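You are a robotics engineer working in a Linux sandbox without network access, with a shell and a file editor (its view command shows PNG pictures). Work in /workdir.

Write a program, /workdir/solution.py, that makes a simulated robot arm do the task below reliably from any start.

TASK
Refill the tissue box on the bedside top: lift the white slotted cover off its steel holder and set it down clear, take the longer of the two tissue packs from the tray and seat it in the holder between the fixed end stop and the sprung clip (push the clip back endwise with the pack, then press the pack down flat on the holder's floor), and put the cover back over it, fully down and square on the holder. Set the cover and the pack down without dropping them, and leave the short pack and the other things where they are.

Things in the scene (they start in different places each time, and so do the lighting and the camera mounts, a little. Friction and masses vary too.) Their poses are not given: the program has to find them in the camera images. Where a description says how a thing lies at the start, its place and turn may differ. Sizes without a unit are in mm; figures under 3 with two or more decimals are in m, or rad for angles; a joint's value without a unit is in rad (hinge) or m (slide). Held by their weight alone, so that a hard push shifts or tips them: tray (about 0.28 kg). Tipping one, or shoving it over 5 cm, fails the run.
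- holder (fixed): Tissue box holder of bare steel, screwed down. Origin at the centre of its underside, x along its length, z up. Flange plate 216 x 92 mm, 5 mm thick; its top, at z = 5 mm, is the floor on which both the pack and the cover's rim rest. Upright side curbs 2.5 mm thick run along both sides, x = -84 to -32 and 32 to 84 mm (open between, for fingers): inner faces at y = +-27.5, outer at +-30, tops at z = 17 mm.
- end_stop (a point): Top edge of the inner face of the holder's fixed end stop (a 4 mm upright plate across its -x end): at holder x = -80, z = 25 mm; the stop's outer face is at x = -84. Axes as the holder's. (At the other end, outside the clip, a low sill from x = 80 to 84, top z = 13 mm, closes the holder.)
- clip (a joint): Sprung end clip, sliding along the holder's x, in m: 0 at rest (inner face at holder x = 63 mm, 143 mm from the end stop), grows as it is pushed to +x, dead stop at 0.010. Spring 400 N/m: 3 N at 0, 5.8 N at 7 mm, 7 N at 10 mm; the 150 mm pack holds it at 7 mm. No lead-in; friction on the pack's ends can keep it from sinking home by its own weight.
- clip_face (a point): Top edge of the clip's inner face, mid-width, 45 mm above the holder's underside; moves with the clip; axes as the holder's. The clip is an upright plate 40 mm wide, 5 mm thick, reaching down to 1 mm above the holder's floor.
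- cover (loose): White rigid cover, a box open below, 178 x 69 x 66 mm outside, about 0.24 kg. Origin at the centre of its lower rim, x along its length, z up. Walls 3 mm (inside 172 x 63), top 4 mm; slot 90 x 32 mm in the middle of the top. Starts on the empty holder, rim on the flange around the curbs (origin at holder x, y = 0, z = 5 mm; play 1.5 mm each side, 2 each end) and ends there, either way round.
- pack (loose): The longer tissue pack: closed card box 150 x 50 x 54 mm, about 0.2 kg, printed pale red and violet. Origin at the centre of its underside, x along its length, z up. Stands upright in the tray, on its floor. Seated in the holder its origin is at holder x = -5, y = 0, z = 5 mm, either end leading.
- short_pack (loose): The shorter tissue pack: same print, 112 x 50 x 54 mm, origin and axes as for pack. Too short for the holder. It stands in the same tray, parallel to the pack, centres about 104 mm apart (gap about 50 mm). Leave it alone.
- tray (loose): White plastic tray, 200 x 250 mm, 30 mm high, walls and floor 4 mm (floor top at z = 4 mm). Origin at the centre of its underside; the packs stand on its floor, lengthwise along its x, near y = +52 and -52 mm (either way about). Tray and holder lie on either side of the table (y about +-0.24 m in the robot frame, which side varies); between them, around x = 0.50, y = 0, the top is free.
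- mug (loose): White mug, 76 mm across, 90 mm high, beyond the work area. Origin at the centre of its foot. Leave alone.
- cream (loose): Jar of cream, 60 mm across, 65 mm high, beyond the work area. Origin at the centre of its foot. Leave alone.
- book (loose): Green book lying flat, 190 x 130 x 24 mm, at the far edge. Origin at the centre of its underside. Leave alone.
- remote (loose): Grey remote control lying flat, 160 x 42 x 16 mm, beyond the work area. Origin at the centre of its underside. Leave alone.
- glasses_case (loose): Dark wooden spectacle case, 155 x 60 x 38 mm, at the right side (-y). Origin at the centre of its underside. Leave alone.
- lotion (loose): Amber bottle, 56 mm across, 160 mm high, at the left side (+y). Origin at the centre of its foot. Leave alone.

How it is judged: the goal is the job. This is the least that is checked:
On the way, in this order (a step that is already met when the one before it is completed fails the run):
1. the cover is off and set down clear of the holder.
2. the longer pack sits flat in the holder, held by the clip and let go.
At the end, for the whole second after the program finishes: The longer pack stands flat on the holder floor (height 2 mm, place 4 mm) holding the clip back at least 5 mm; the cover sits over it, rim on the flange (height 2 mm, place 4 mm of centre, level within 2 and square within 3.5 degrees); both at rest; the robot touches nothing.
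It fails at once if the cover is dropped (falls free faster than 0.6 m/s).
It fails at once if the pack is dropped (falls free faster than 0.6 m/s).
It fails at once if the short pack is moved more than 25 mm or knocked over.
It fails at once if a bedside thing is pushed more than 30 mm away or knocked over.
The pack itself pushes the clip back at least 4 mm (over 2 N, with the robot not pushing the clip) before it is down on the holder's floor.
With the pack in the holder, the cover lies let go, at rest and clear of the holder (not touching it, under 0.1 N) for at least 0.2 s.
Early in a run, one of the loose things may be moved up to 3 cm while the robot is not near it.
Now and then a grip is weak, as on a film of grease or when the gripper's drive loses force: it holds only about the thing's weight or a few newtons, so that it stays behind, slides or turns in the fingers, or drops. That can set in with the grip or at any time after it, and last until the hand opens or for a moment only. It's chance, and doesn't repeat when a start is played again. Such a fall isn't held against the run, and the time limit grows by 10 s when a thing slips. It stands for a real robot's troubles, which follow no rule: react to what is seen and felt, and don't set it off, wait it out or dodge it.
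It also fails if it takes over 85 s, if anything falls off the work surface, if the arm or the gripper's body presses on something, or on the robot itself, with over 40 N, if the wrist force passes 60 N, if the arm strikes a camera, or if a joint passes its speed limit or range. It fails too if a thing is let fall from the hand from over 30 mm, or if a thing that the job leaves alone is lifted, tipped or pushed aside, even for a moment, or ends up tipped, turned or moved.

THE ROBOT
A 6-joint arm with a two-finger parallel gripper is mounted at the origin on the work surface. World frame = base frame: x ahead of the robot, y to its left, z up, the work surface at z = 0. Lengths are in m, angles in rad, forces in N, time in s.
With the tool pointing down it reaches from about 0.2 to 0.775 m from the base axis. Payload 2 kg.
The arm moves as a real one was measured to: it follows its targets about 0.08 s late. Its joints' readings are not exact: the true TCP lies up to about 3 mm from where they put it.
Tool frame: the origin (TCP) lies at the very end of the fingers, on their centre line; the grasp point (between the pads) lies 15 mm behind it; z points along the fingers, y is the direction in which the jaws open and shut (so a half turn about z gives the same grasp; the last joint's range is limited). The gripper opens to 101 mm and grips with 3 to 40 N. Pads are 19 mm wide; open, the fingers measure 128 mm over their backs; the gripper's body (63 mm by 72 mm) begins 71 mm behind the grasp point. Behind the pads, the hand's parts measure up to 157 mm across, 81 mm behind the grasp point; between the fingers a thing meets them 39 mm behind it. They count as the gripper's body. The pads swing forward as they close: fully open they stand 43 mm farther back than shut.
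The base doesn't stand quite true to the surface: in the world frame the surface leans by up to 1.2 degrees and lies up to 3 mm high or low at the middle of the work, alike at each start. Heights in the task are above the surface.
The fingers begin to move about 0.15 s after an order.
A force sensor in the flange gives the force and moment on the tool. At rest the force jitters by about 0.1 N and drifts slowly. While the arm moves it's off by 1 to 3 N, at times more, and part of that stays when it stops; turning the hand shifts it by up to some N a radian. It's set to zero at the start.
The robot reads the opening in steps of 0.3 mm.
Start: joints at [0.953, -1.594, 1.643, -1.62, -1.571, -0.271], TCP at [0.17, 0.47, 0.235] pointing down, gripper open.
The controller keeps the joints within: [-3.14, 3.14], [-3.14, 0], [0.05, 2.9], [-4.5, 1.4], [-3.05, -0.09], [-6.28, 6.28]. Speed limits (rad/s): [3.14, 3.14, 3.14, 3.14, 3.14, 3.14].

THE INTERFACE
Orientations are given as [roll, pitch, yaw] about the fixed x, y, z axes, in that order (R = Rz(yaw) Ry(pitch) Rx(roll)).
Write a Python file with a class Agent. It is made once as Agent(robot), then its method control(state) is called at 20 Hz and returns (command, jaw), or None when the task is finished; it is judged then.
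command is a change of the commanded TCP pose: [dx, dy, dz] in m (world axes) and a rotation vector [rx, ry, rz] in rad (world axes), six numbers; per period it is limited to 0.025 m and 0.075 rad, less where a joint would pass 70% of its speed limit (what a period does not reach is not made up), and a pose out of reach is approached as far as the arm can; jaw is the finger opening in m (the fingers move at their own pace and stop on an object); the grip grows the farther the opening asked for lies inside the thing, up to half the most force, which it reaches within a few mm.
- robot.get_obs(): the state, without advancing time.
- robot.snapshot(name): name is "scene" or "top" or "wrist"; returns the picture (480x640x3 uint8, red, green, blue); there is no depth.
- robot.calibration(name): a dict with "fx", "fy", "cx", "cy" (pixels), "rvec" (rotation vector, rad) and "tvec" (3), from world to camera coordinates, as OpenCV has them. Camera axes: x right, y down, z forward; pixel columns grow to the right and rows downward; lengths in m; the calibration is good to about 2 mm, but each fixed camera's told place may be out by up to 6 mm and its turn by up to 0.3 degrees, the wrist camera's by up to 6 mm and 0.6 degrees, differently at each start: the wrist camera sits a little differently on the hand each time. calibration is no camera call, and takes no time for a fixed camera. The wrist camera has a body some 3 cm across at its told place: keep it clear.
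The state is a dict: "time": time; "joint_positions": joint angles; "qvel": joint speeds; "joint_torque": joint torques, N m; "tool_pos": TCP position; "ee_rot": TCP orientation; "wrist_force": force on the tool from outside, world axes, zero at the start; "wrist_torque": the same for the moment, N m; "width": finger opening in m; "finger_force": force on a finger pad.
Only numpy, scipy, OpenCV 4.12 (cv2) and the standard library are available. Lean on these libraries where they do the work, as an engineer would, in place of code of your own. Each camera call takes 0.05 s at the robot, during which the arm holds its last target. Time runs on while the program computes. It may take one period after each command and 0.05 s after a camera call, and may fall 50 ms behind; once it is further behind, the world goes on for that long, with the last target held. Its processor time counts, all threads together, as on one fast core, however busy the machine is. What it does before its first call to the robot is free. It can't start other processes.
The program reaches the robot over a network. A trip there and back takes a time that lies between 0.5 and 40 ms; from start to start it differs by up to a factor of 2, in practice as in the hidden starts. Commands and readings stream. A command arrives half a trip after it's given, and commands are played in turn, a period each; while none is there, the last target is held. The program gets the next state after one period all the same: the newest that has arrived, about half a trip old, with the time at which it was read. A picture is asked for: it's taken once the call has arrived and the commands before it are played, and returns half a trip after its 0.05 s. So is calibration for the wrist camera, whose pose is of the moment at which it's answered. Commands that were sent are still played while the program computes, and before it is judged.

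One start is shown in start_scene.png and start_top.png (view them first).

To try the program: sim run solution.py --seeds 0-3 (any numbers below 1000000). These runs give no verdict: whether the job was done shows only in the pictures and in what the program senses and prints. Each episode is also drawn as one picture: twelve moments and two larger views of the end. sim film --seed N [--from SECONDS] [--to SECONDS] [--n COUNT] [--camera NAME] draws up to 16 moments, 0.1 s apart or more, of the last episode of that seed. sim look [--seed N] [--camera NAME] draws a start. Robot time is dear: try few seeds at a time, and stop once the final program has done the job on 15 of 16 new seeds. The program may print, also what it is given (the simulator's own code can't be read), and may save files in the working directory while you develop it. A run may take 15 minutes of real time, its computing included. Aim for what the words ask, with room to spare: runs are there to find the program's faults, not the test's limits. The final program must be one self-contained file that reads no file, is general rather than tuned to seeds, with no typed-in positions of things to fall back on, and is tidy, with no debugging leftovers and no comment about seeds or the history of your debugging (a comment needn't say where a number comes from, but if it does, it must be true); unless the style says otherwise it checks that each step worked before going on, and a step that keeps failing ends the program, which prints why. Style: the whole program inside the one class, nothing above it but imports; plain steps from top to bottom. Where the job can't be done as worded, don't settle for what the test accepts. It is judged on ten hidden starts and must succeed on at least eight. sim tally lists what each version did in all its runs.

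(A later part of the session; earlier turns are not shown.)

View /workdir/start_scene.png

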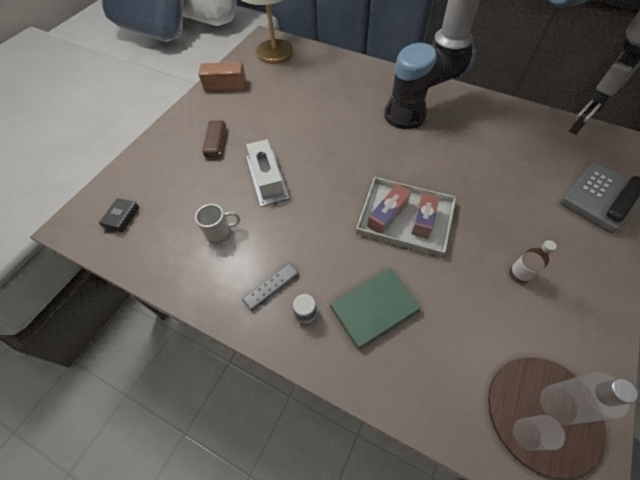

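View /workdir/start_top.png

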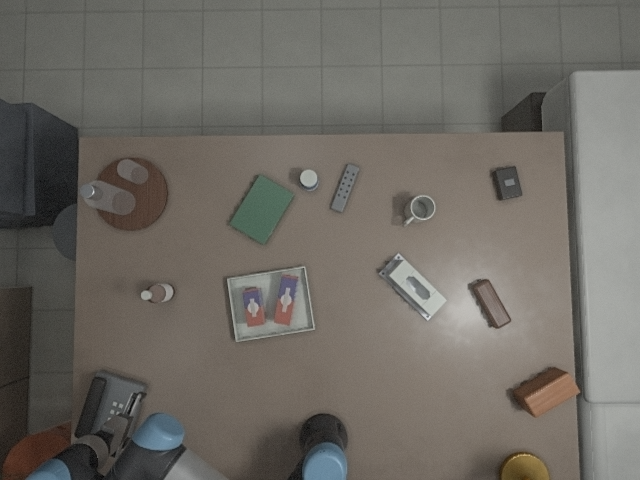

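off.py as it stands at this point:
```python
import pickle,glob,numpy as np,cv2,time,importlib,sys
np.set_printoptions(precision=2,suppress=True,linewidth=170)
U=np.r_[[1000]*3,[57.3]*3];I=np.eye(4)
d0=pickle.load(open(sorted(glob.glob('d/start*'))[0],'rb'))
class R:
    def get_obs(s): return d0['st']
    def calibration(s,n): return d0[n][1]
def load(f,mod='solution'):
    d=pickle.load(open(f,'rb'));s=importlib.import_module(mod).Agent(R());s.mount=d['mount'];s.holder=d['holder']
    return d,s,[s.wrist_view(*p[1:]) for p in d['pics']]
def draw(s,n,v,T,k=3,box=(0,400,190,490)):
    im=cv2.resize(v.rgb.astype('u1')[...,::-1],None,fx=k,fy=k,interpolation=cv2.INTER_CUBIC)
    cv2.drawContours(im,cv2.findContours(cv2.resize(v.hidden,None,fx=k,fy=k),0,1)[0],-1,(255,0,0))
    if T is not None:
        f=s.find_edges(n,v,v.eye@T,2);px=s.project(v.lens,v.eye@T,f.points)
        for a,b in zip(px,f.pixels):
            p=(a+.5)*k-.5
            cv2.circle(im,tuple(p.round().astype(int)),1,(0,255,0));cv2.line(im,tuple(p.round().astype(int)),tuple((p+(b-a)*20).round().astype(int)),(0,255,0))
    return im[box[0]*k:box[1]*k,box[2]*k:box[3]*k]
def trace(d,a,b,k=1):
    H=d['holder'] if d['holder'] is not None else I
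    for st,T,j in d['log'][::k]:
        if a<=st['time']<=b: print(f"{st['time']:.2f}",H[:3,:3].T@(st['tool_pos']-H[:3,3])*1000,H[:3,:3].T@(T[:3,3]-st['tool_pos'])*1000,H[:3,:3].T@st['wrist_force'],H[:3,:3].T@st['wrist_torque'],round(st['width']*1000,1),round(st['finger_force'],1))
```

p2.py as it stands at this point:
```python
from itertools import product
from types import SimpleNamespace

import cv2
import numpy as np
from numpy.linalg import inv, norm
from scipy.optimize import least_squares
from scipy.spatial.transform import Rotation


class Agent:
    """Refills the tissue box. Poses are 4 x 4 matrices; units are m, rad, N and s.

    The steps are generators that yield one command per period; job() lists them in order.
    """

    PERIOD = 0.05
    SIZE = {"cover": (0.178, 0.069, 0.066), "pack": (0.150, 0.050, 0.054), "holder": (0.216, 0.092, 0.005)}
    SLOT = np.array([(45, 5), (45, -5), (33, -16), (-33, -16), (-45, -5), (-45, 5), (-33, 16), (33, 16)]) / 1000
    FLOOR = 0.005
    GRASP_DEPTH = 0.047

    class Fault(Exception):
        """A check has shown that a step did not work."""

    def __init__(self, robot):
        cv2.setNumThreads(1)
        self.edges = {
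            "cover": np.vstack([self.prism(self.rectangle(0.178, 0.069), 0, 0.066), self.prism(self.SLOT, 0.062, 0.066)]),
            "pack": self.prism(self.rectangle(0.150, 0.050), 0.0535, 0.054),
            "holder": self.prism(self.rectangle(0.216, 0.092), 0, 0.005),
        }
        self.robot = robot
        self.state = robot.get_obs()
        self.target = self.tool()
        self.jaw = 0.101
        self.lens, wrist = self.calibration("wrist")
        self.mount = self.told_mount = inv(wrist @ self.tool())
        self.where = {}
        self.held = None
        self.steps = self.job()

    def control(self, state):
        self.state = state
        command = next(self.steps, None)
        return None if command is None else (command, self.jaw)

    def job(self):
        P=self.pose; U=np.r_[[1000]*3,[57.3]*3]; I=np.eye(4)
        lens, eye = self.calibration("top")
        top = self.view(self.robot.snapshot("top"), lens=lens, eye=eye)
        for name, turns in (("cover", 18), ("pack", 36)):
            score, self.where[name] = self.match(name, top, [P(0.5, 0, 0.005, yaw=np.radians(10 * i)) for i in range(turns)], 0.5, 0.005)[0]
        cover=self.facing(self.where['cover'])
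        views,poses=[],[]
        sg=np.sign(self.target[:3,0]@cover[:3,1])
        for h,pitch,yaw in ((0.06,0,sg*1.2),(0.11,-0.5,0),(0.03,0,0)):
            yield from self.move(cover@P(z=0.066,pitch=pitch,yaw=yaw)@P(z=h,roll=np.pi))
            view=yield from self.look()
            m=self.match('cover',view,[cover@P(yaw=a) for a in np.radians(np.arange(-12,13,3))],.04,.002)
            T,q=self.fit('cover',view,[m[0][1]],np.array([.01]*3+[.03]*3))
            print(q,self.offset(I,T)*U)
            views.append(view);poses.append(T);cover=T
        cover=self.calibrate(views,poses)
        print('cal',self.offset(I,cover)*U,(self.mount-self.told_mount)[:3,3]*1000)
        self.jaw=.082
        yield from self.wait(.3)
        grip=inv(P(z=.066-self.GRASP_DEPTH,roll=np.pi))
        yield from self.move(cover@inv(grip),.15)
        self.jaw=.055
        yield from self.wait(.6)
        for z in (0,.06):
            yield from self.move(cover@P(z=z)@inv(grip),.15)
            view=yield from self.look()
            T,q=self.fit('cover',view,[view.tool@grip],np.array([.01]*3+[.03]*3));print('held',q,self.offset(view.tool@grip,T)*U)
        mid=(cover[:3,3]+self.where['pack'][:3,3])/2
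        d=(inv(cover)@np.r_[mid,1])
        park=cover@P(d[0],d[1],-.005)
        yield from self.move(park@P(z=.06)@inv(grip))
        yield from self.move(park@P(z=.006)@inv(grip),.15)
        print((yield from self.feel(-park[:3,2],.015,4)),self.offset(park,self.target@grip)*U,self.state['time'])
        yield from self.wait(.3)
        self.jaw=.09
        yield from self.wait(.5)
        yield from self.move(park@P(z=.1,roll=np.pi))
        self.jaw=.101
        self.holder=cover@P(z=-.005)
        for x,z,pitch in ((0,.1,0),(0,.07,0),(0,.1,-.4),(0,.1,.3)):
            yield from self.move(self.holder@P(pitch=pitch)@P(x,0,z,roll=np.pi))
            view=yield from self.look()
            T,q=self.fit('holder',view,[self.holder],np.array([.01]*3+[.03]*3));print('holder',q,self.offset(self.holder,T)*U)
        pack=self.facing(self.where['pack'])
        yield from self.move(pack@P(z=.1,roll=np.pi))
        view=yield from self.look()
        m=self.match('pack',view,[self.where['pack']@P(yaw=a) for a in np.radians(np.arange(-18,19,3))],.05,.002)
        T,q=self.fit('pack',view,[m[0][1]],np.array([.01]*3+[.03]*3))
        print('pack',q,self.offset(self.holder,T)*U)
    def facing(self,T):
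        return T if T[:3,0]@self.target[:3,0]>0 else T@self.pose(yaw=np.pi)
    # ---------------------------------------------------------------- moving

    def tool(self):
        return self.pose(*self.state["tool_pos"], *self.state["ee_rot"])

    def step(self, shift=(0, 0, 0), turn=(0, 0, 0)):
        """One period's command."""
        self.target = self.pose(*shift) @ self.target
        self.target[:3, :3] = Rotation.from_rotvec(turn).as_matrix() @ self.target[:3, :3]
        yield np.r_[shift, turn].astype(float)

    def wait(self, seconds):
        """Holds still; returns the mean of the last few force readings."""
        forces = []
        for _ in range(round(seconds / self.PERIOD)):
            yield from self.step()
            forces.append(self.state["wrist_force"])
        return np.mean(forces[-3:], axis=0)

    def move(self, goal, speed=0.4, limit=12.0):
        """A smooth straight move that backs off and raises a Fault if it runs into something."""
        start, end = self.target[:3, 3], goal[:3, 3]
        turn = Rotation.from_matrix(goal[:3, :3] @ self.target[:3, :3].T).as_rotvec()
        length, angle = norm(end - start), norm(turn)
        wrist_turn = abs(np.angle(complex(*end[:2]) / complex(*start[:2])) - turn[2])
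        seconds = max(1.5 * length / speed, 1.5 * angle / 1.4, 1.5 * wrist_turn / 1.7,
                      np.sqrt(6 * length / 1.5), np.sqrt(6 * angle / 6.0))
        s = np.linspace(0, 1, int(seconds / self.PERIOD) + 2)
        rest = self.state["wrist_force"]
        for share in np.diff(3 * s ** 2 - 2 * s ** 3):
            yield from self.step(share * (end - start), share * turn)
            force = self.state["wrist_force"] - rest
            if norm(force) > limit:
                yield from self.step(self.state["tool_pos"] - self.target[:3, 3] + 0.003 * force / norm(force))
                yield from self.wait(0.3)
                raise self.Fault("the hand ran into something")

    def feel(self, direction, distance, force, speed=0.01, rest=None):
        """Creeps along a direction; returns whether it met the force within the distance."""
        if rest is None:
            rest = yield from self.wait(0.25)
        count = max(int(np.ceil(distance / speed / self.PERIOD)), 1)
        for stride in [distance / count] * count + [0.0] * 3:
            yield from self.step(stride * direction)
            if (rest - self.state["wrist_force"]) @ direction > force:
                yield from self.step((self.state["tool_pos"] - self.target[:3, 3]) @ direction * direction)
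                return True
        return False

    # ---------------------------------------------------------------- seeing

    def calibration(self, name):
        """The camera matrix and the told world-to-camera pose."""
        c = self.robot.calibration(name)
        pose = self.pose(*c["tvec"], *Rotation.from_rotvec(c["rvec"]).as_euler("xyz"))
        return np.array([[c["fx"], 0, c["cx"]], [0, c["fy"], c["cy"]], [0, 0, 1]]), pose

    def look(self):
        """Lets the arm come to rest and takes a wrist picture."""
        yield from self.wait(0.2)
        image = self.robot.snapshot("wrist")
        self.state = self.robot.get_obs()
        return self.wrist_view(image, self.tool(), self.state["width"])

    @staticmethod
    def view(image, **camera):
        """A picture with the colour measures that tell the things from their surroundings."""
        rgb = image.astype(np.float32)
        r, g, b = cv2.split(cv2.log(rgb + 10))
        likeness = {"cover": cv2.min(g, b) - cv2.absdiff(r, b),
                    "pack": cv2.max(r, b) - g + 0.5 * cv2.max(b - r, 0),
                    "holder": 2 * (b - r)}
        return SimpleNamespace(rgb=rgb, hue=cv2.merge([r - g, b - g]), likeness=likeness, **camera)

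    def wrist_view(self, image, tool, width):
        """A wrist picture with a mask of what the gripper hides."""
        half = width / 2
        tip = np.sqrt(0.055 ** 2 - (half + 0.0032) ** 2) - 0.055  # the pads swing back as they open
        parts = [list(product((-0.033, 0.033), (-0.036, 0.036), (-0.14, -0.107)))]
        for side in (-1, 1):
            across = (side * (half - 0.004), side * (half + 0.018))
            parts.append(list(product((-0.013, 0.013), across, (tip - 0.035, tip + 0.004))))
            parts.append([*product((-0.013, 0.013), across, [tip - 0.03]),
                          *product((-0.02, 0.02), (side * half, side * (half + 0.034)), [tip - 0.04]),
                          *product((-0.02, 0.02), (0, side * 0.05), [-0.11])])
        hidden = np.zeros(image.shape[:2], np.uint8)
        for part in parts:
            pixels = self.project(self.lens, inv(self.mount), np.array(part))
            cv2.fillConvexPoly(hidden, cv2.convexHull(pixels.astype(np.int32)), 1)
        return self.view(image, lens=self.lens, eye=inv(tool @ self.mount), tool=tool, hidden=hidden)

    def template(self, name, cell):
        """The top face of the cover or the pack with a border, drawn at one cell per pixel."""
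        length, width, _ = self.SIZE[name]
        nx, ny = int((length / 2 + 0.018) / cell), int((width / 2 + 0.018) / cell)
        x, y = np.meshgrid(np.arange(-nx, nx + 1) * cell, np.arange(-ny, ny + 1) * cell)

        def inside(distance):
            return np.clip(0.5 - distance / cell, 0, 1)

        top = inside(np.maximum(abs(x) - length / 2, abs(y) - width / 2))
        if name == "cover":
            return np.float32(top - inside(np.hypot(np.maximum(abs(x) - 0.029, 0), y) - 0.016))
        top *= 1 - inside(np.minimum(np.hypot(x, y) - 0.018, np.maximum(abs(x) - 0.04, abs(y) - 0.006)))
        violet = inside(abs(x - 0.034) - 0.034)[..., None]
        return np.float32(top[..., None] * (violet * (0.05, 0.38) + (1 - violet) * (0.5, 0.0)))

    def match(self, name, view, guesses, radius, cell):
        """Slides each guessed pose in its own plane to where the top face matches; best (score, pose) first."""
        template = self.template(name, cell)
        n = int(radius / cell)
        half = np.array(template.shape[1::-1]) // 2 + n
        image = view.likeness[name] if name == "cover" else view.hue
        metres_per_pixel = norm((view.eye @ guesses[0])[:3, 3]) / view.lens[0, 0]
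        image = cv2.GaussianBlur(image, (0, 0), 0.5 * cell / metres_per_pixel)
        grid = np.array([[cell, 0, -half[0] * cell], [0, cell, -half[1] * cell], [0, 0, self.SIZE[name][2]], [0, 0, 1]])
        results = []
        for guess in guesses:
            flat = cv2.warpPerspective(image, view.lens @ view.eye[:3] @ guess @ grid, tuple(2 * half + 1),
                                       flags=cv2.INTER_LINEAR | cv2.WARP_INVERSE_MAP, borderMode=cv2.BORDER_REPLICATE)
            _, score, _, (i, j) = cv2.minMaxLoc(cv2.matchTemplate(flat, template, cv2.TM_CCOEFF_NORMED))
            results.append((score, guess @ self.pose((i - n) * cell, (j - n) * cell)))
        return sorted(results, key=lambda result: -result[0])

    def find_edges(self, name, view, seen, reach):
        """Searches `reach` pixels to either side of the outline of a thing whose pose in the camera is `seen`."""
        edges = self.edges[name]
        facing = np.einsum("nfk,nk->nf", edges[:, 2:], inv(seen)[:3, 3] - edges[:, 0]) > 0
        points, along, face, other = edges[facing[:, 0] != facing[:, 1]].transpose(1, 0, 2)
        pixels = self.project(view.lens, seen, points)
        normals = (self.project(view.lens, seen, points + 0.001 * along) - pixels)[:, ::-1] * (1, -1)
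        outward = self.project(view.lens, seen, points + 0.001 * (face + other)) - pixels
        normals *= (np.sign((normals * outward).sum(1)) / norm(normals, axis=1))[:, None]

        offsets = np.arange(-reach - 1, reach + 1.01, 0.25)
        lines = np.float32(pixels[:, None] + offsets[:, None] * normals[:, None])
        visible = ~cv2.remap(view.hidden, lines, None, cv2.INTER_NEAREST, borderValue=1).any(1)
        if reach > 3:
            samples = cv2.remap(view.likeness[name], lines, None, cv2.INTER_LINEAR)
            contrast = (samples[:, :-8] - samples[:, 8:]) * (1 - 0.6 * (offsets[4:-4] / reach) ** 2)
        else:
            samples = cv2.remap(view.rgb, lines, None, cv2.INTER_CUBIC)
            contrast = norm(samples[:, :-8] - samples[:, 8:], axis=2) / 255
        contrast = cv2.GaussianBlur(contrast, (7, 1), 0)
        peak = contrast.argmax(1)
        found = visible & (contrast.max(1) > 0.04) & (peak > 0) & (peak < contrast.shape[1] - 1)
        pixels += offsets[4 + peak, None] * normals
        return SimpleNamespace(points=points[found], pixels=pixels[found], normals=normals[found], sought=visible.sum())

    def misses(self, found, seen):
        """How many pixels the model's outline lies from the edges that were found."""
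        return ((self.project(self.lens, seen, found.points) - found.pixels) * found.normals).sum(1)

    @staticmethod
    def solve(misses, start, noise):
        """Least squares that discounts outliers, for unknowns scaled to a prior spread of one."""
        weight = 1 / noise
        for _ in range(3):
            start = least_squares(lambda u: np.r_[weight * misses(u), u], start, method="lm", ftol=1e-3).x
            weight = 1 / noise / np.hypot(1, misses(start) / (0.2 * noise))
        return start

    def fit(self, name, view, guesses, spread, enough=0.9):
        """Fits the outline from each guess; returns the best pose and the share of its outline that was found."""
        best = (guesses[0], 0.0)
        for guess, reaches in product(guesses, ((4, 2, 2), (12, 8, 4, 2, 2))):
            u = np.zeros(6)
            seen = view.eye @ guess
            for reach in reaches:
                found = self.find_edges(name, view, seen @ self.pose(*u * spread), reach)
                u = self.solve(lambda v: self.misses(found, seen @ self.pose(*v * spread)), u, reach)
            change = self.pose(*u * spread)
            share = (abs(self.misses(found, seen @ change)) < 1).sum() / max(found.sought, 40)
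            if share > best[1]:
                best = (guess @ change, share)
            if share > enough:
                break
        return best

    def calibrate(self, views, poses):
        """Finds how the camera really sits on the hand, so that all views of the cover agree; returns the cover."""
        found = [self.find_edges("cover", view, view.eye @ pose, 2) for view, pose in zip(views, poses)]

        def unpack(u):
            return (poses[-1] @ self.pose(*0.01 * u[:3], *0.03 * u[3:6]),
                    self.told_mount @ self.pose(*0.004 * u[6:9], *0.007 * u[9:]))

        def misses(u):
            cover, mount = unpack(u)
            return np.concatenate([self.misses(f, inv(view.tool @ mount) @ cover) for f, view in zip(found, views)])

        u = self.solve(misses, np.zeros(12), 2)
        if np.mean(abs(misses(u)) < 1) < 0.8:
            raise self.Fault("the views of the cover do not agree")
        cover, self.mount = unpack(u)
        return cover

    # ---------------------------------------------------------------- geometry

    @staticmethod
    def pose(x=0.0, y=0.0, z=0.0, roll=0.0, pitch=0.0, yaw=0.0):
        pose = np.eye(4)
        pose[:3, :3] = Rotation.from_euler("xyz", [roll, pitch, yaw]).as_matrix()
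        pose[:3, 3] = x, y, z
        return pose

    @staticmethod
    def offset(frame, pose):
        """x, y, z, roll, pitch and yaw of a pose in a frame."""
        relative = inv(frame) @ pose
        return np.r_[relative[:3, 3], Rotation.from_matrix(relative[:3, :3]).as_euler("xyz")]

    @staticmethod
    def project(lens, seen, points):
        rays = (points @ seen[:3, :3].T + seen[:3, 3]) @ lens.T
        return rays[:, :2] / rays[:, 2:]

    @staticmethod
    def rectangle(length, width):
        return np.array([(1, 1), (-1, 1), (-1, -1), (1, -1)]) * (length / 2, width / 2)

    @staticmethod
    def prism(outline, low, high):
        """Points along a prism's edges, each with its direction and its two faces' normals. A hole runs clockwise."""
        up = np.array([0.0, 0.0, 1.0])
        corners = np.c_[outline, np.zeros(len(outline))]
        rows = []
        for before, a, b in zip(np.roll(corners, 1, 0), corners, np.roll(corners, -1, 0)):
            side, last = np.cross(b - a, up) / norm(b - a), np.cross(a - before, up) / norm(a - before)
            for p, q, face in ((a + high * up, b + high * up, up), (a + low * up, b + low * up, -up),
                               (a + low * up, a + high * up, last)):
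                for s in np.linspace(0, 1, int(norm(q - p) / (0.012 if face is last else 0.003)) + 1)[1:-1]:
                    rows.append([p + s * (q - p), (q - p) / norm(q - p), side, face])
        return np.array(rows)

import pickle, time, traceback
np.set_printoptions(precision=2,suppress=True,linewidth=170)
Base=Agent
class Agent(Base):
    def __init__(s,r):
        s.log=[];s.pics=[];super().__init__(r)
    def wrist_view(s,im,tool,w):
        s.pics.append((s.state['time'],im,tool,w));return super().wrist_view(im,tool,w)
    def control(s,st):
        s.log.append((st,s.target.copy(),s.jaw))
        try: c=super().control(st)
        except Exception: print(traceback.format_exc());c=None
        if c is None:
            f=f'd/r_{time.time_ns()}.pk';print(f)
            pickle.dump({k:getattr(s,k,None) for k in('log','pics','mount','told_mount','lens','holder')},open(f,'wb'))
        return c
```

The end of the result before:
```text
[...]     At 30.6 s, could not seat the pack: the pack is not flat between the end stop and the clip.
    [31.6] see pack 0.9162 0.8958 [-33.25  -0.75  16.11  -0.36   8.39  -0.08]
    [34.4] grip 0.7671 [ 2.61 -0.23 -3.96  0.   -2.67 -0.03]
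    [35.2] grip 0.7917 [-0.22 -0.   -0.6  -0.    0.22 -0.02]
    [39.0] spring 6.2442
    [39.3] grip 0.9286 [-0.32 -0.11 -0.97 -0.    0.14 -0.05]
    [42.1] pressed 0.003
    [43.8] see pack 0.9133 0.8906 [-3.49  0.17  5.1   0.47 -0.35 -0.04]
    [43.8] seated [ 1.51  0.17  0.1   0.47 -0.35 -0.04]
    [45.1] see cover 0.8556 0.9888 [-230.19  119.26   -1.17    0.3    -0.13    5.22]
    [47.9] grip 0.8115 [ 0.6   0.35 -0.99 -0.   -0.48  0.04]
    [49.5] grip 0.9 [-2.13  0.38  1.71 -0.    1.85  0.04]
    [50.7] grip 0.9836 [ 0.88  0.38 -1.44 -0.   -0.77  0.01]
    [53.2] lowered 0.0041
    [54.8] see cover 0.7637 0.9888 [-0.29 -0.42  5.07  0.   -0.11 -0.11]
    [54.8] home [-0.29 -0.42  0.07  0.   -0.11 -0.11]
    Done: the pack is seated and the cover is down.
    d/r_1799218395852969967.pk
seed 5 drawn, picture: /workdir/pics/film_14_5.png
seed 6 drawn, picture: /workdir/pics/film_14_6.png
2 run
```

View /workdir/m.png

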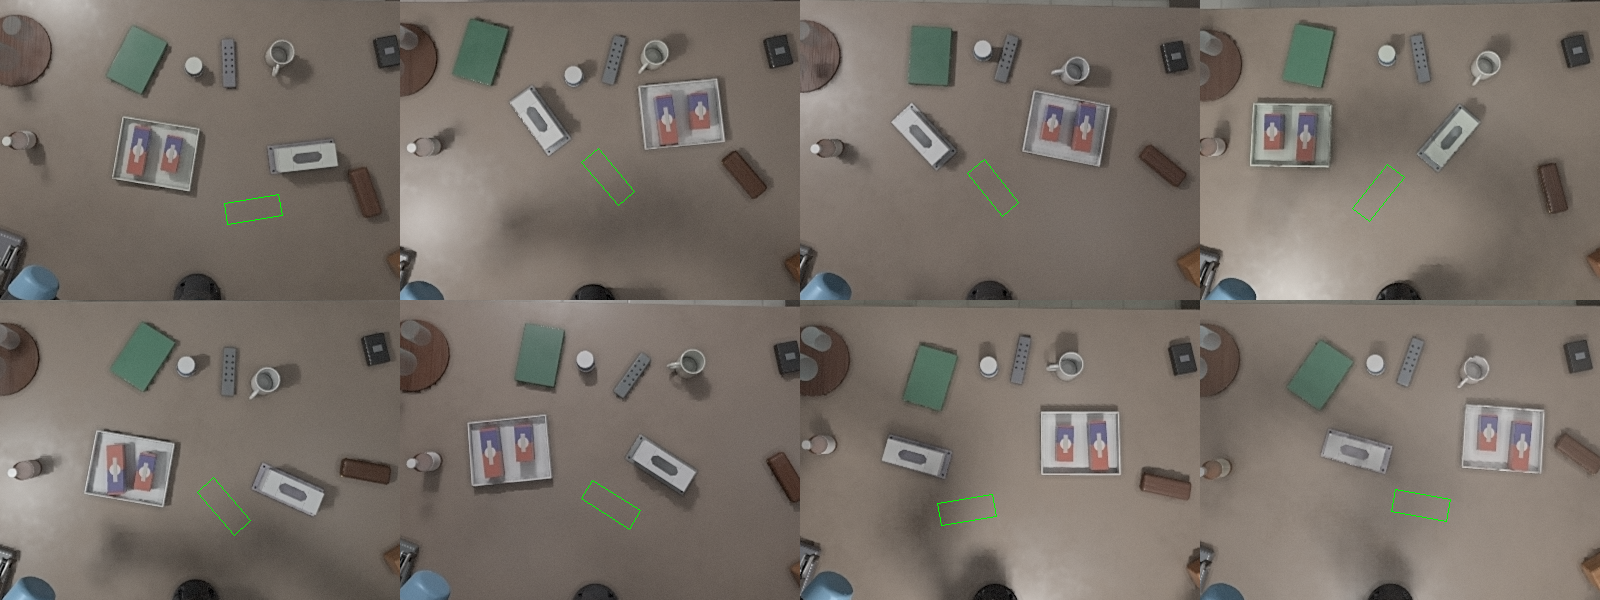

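```bash
cd /workdir; cat >> wrap.txt <<'E'
def _fit(s,name,view,guesses,spread,*a,**k):
    r=Base.fit(s,name,view,guesses,spread,*a,**k);s.fits=getattr(s,'fits',[])+[(len(s.pics)-1,name,guesses,spread,r)];return r
Agent.fit=_fit
E
sed -i "s/'lens','holder')/'lens','holder','fits')/" wrap.txt
cat > a9.py <<'E'
from off import *
from numpy.linalg import inv
F=sorted(glob.glob('d/r_*'));rows=[]
for f in F[-2:]:
    d,s,vs=load(f);P=s.pose;print([round(p[0],1) for p in d['pics']]);ims=[]
    for i,n,h in((2,'cover',0),(4,'cover',.019),(7,'holder',0),(9,'pack',.007),(10,'pack',.007),(11,'pack',.007)):
        g=vs[i].tool@inv(P(z=h,roll=np.pi)) if h else s.holder@P(z=.005*(n=='cover'))
        T,q=s.fit(n,vs[i],[g],s.IN_HAND if h else s.FREE);ims.append(draw(s,n,vs[i],T,2,(50,390,265,440)))
    rows.append(np.hstack(ims))
cv2.imwrite('m.png',np.vstack(rows))
trace(d,24.5,28.6,2);print();trace(d,39.2,42.6,2)
E
python3 a9.py
```

View /workdir/m.png

```text
[3.5, 5.2, 6.2, 6.7, 9.4, 10.6, 14.0, 15.2, 17.6, 20.4, 23.2, 27.0, 31.4, 35.4, 36.7, 40.3, 41.6, 45.2, 46.8, 50.4]
[2.4, 4.1, 5.2, 5.6, 8.3, 9.8, 13.7, 15.0, 17.2, 20.1, 22.5, 26.5, 29.7, 30.6, 31.6, 34.4, 35.2, 39.3, 43.8, 45.1, 47.9, 49.5, 50.7, 54.8]
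24.57 [-17.57   0.17  39.95] [ 0.04 -0.19  0.2 ] [-0.2  -0.02 -2.4 ] [ 0.01 -0.05 -0.01] 49.7 22.2
24.67 [-17.52   0.19  39.95] [ 0.49 -0.21  0.2 ] [-0.16  0.21 -2.57] [ 0.01 -0.03 -0.02] 49.7 22.2
24.77 [-16.88   0.18  39.96] [ 0.85 -0.19  0.19] [-0.41  0.77 -2.31] [ 0.04 -0.04 -0.  ] 49.7 22.2
24.87 [-15.91   0.17  39.96] [ 0.87 -0.19  0.2 ] [-0.53  0.15 -2.54] [ 0.   -0.04 -0.02] 49.7 22.2
24.97 [-14.91   0.18  39.95] [ 0.87 -0.19  0.2 ] [-0.41  0.06 -2.29] [ 0.02 -0.05 -0.01] 49.7 22.2
25.07 [-13.9    0.18  39.95] [ 0.87 -0.19  0.2 ] [ 0.07  0.52 -1.92] [ 0.01 -0.04 -0.01] 49.7 22.2
25.17 [-12.91   0.17  39.95] [ 0.87 -0.19  0.2 ] [ 0.47  0.45 -2.24] [ 0.03 -0.06 -0.02] 49.7 22.2
25.27 [-11.91   0.18  39.95] [ 0.87 -0.19  0.2 ] [-0.21  0.47 -2.  ] [ 0.01 -0.06 -0.03] 49.7 22.2
25.37 [-11.14   0.16  39.95] [ 1.1  -0.17  0.2 ] [-2.95  0.72 -1.11] [0.08 0.92 0.02] 49.7 22.2
25.47 [-10.28   0.15  39.95] [ 1.24 -0.16  0.21] [-3.28  0.61 -1.26] [0.09 1.   0.03] 49.7 22.2
25.57 [-9.33  0.13 39.95] [ 1.29 -0.15  0.2 ] [-3.5   0.35 -1.48] [0.15 1.09 0.05] 49.7 22.2
25.67 [-8.37  0.13 39.95] [ 1.34 -0.14  0.21] [-4.18  0.69 -1.61] [0.17 1.23 0.05] 49.7 22.2
25.77 [-7.42  0.12 39.95] [ 1.38 -0.14  0.21] [-5.    0.57 -1.35] [0.16 1.35 0.02] 49.7 22.3
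25.87 [-6.45  0.12 39.95] [ 1.42 -0.13  0.2 ] [-5.3   0.85 -1.16] [0.2  1.46 0.06] 49.7 22.3
25.97 [-5.5   0.11 39.95] [ 1.47 -0.13  0.21] [-6.    1.   -1.08] [0.17 1.59 0.03] 49.7 22.3
26.07 [-4.79  0.11 39.95] [ 0.75 -0.12  0.2 ] [-5.92  1.44 -1.04] [0.21 1.64 0.02] 49.7 22.3
26.17 [-4.71  0.11 39.95] [ 0.67 -0.12  0.2 ] [-6.03  1.16 -1.15] [0.21 1.65 0.02] 49.7 22.3
26.27 [-4.71  0.1  39.95] [ 0.67 -0.12  0.2 ] [-6.07  1.03 -0.97] [0.21 1.64 0.05] 49.7 22.3
26.37 [-4.71  0.11 39.95] [ 0.67 -0.12  0.2 ] [-5.84  1.19 -1.09] [0.2  1.67 0.03] 49.7 22.3
26.47 [-4.71  0.11 39.95] [ 0.67 -0.12  0.2 ] [-5.91  0.87 -1.09] [0.23 1.66 0.03] 49.7 22.3
26.62 [-4.71  0.11 39.95] [ 0.67 -0.12  0.2 ] [-5.88  1.18 -0.8 ] [0.23 1.65 0.03] 49.7 22.3
26.73 [-4.71  0.09 39.92] [ 0.67 -0.11 -0.77] [-6.05  1.07 -0.95] [0.22 1.69 0.03] 49.7 22.3
26.82 [-4.72 -0.02 38.65] [ 0.68  0.   -1.5 ] [-5.72  0.73 -0.69] [0.04 1.68 0.01] 49.7 22.3
26.93 [-4.74  0.02 36.66] [ 0.7  -0.03 -1.51] [-5.97  0.95 -0.73] [ 0.02  1.67 -0.  ] 49.7 22.3
27.02 [-4.74  0.02 34.66] [ 0.7  -0.04 -1.5 ] [-5.89  0.48 -0.62] [ 0.    1.67 -0.  ] 49.7 22.3
27.12 [-4.72  0.03 32.66] [ 0.69 -0.04 -1.5 ] [-5.68  0.21 -0.89] [ 0.03  1.66 -0.  ] 49.7 22.3
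27.23 [-4.72  0.03 30.66] [ 0.68 -0.04 -1.51] [-5.81  0.56 -0.63] [0.01 1.67 0.02] 49.7 22.3
27.32 [-4.7  -0.01 28.7 ] [ 0.67 -0.01 -1.55] [-4.96  1.5   5.13] [ 0.37  1.74 -0.04] 49.7 22.8
27.43 [-4.58 -0.35 27.07] [ 0.54  0.33 -1.92] [-3.82  0.88  5.95] [ 0.16  1.6  -0.03] 49.7 22.9
27.52 [-4.5  -0.46 25.18] [ 0.46  0.45 -2.03] [-3.41  0.75  6.81] [ 0.1   1.48 -0.01] 49.7 23.0
27.62 [-4.45 -0.52 23.25] [ 0.42  0.5  -2.09] [-2.98  0.4   7.84] [ 0.09  1.4  -0.02] 49.7 23.0
27.73 [-4.41 -0.57 21.34] [ 0.37  0.55 -1.19] [-3.82  2.65 17.79] [ 0.73  1.64 -0.02] 49.7 24.3
27.82 [-4.45 -0.57 21.44] [ 0.41  0.55 -0.4 ] [-3.77  0.04  3.79] [-0.25  1.48 -0.01] 49.7 22.8
27.93 [-4.5  -0.58 21.38] [ 0.47  0.57 -0.92] [-4.62  2.6  11.5 ] [ 0.65  1.72 -0.07] 49.7 23.4
28.02 [-4.49 -0.65 21.27] [0.46 0.63 0.03] [-5.46  6.07 20.48] [ 2.02  2.16 -0.1 ] 49.7 24.4
28.12 [-4.56 -0.47 21.52] [ 0.53  0.45 -0.22] [-4.64 -0.46  2.1 ] [-0.38  1.64 -0.05] 49.7 22.6
28.23 [-4.23 -0.19 21.41] [ 0.2   0.17 -0.11] [0.43 0.65 0.27] [ 0.04 -0.11  0.  ] 53.7 0.0
28.32 [-4.06  0.02 21.35] [ 0.04 -0.04  1.46] [ 0.39  0.54 -0.14] [ 0.03 -0.04  0.01] 59.9 0.0
28.43 [-4.04  0.29 24.61] [ 0.19 -0.3   8.72] [ 0.72  0.45 -1.42] [ 0.04 -0.06 -0.01] 59.9 0.0
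28.52 [-3.87  0.25 36.08] [ 0.3  -0.27 14.18] [-0.13  1.42 -0.19] [ 0.04 -0.03 -0.03] 59.9 0.0

39.21 [-4.05  0.11 38.37] [ 0.74 -0.11  0.23] [-6.28  0.94 -1.4 ] [ 0.13  1.83 -0.04] 49.7 20.8
39.37 [-4.05  0.11 38.37] [ 0.74 -0.11  0.23] [-6.2   1.02 -1.54] [ 0.13  1.86 -0.03] 49.7 20.8
39.47 [-4.05  0.1  38.33] [ 0.74 -0.1  -0.73] [-6.38  1.1  -0.9 ] [ 0.13  1.87 -0.05] 49.7 20.8
39.57 [-4.05 -0.01 37.08] [ 0.73  0.01 -1.48] [-6.18  0.52 -1.06] [ 0.01  1.83 -0.07] 49.7 20.8
39.67 [-4.06  0.01 35.1 ] [ 0.75 -0.01 -1.5 ] [-6.37  0.57 -1.03] [-0.02  1.82 -0.09] 49.7 20.8
39.77 [-4.06  0.03 33.08] [ 0.74 -0.03 -1.49] [-5.98  0.74 -1.11] [ 0.    1.8  -0.06] 49.7 20.8
39.87 [-4.05  0.03 31.08] [ 0.74 -0.03 -1.49] [-6.2   0.6  -0.81] [-0.02  1.82 -0.05] 49.7 20.8
39.97 [-4.04  0.04 29.08] [ 0.73 -0.03 -1.49] [-5.6   0.36 -1.  ] [-0.01  1.81 -0.05] 49.7 20.8
40.07 [-4.04  0.04 27.08] [ 0.73 -0.04 -1.49] [-5.95  0.51 -0.68] [-0.02  1.79 -0.06] 49.7 20.8
40.17 [-4.04  0.04 25.08] [ 0.73 -0.04 -1.49] [-5.98  0.76 -0.54] [-0.01  1.79 -0.05] 49.7 20.8
40.27 [-4.04  0.04 23.08] [ 0.73 -0.04 -1.49] [-5.69  0.58 -0.14] [-0.02  1.77 -0.06] 49.7 20.8
40.37 [-4.04  0.04 21.09] [ 0.73 -0.03 -1.49] [-5.97  0.81 -1.37] [-0.01  1.76 -0.06] 49.7 20.8
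40.47 [-4.04  0.05 19.11] [ 0.73 -0.05 -0.52] [-5.96  0.63 -1.12] [-0.05  1.74 -0.06] 49.7 20.8
40.57 [-4.05  0.1  18.4 ] [ 0.74 -0.1   0.2 ] [-5.97  0.76 -0.91] [ 0.    1.76 -0.06] 49.7 20.8
40.67 [-4.38  0.08 18.38] [ 0.07 -0.08 -0.08] [-1.73  0.6  -1.57] [-0.08  0.54 -0.09] 49.7 20.7
40.77 [-4.46  0.06 18.08] [ 0.15 -0.06 -0.37] [-1.42  0.5  -0.24] [ 0.07  0.27 -0.14] 49.7 20.9
40.87 [-4.46  0.01 17.56] [ 0.15 -0.01 -0.44] [-0.91  0.54 -0.26] [ 0.01  0.25 -0.15] 49.7 20.9
40.97 [-4.45 -0.   16.98] [ 0.14  0.01 -0.45] [-1.51  0.48 -0.58] [-0.01  0.27 -0.15] 49.7 20.9
41.07 [-4.45 -0.01 16.39] [ 0.14  0.01 -0.46] [-1.44  0.37 -0.75] [-0.03  0.27 -0.15] 49.7 20.9
41.17 [-4.45 -0.   15.79] [ 0.14  0.01 -0.45] [-1.51  0.15 -0.4 ] [-0.03  0.27 -0.15] 49.7 20.9
41.27 [-4.45 -0.01 15.2 ] [ 0.14  0.01 -0.45] [-1.77  0.09 -0.34] [-0.02  0.27 -0.14] 49.7 20.9
41.37 [-4.46 -0.01 14.61] [ 0.15  0.01 -0.45] [-1.41  0.29 -0.16] [-0.03  0.25 -0.14] 49.7 20.9
41.47 [-4.45 -0.01 14.02] [ 0.14  0.01 -0.46] [-1.67  0.52  0.03] [-0.04  0.27 -0.15] 49.7 20.9
41.57 [-4.45 -0.01 13.42] [ 0.14  0.01 -0.45] [-1.19  0.83  0.13] [-0.01  0.25 -0.17] 49.7 20.9
41.67 [-4.45 -0.01 12.83] [ 0.14  0.01 -0.46] [-1.76  0.24  0.07] [-0.02  0.26 -0.15] 49.7 20.9
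41.77 [-4.45 -0.01 12.24] [ 0.14  0.02 -0.46] [-1.    0.42  0.05] [-0.04  0.24 -0.17] 49.7 20.9
41.87 [-4.52 -0.05 11.69] [ 0.21  0.05 -0.5 ] [-2.9   1.43  2.01] [ 0.2   0.67 -0.08] 49.7 21.1
41.97 [-4.68 -0.09 11.18] [ 0.37  0.09 -0.58] [-4.95  3.06  5.35] [ 0.65  1.18 -0.01] 49.7 21.4
42.07 [-4.7  -0.35 10.94] [ 0.39  0.35 -0.93] [-5.99  4.89 15.37] [ 1.52  1.54 -0.01] 49.7 22.3
42.17 [-4.7  -0.4  11.04] [ 0.39  0.4  -0.11] [-4.63  0.99  4.11] [ 0.12  1.12 -0.1 ] 49.7 21.3
42.27 [-4.7  -0.37 11.13] [ 0.39  0.37 -0.19] [-3.93 -0.24  1.92] [-0.34  0.95 -0.16] 49.7 21.0
42.37 [-4.35 -0.03 10.96] [ 0.04  0.03 -0.02] [0.26 0.71 0.39] [ 0.02 -0.02 -0.01] 59.4 0.0
42.47 [-4.35  0.15 11.73] [ 0.01 -0.14  4.91] [-0.18  0.44 -0.75] [ 0.03 -0.01 -0.  ] 59.9 0.0
42.57 [-4.41  0.34 19.01] [ 0.03 -0.34 11.89] [ 0.8   0.3  -2.51] [ 0.04 -0.03 -0.01] 59.9 0.0
```

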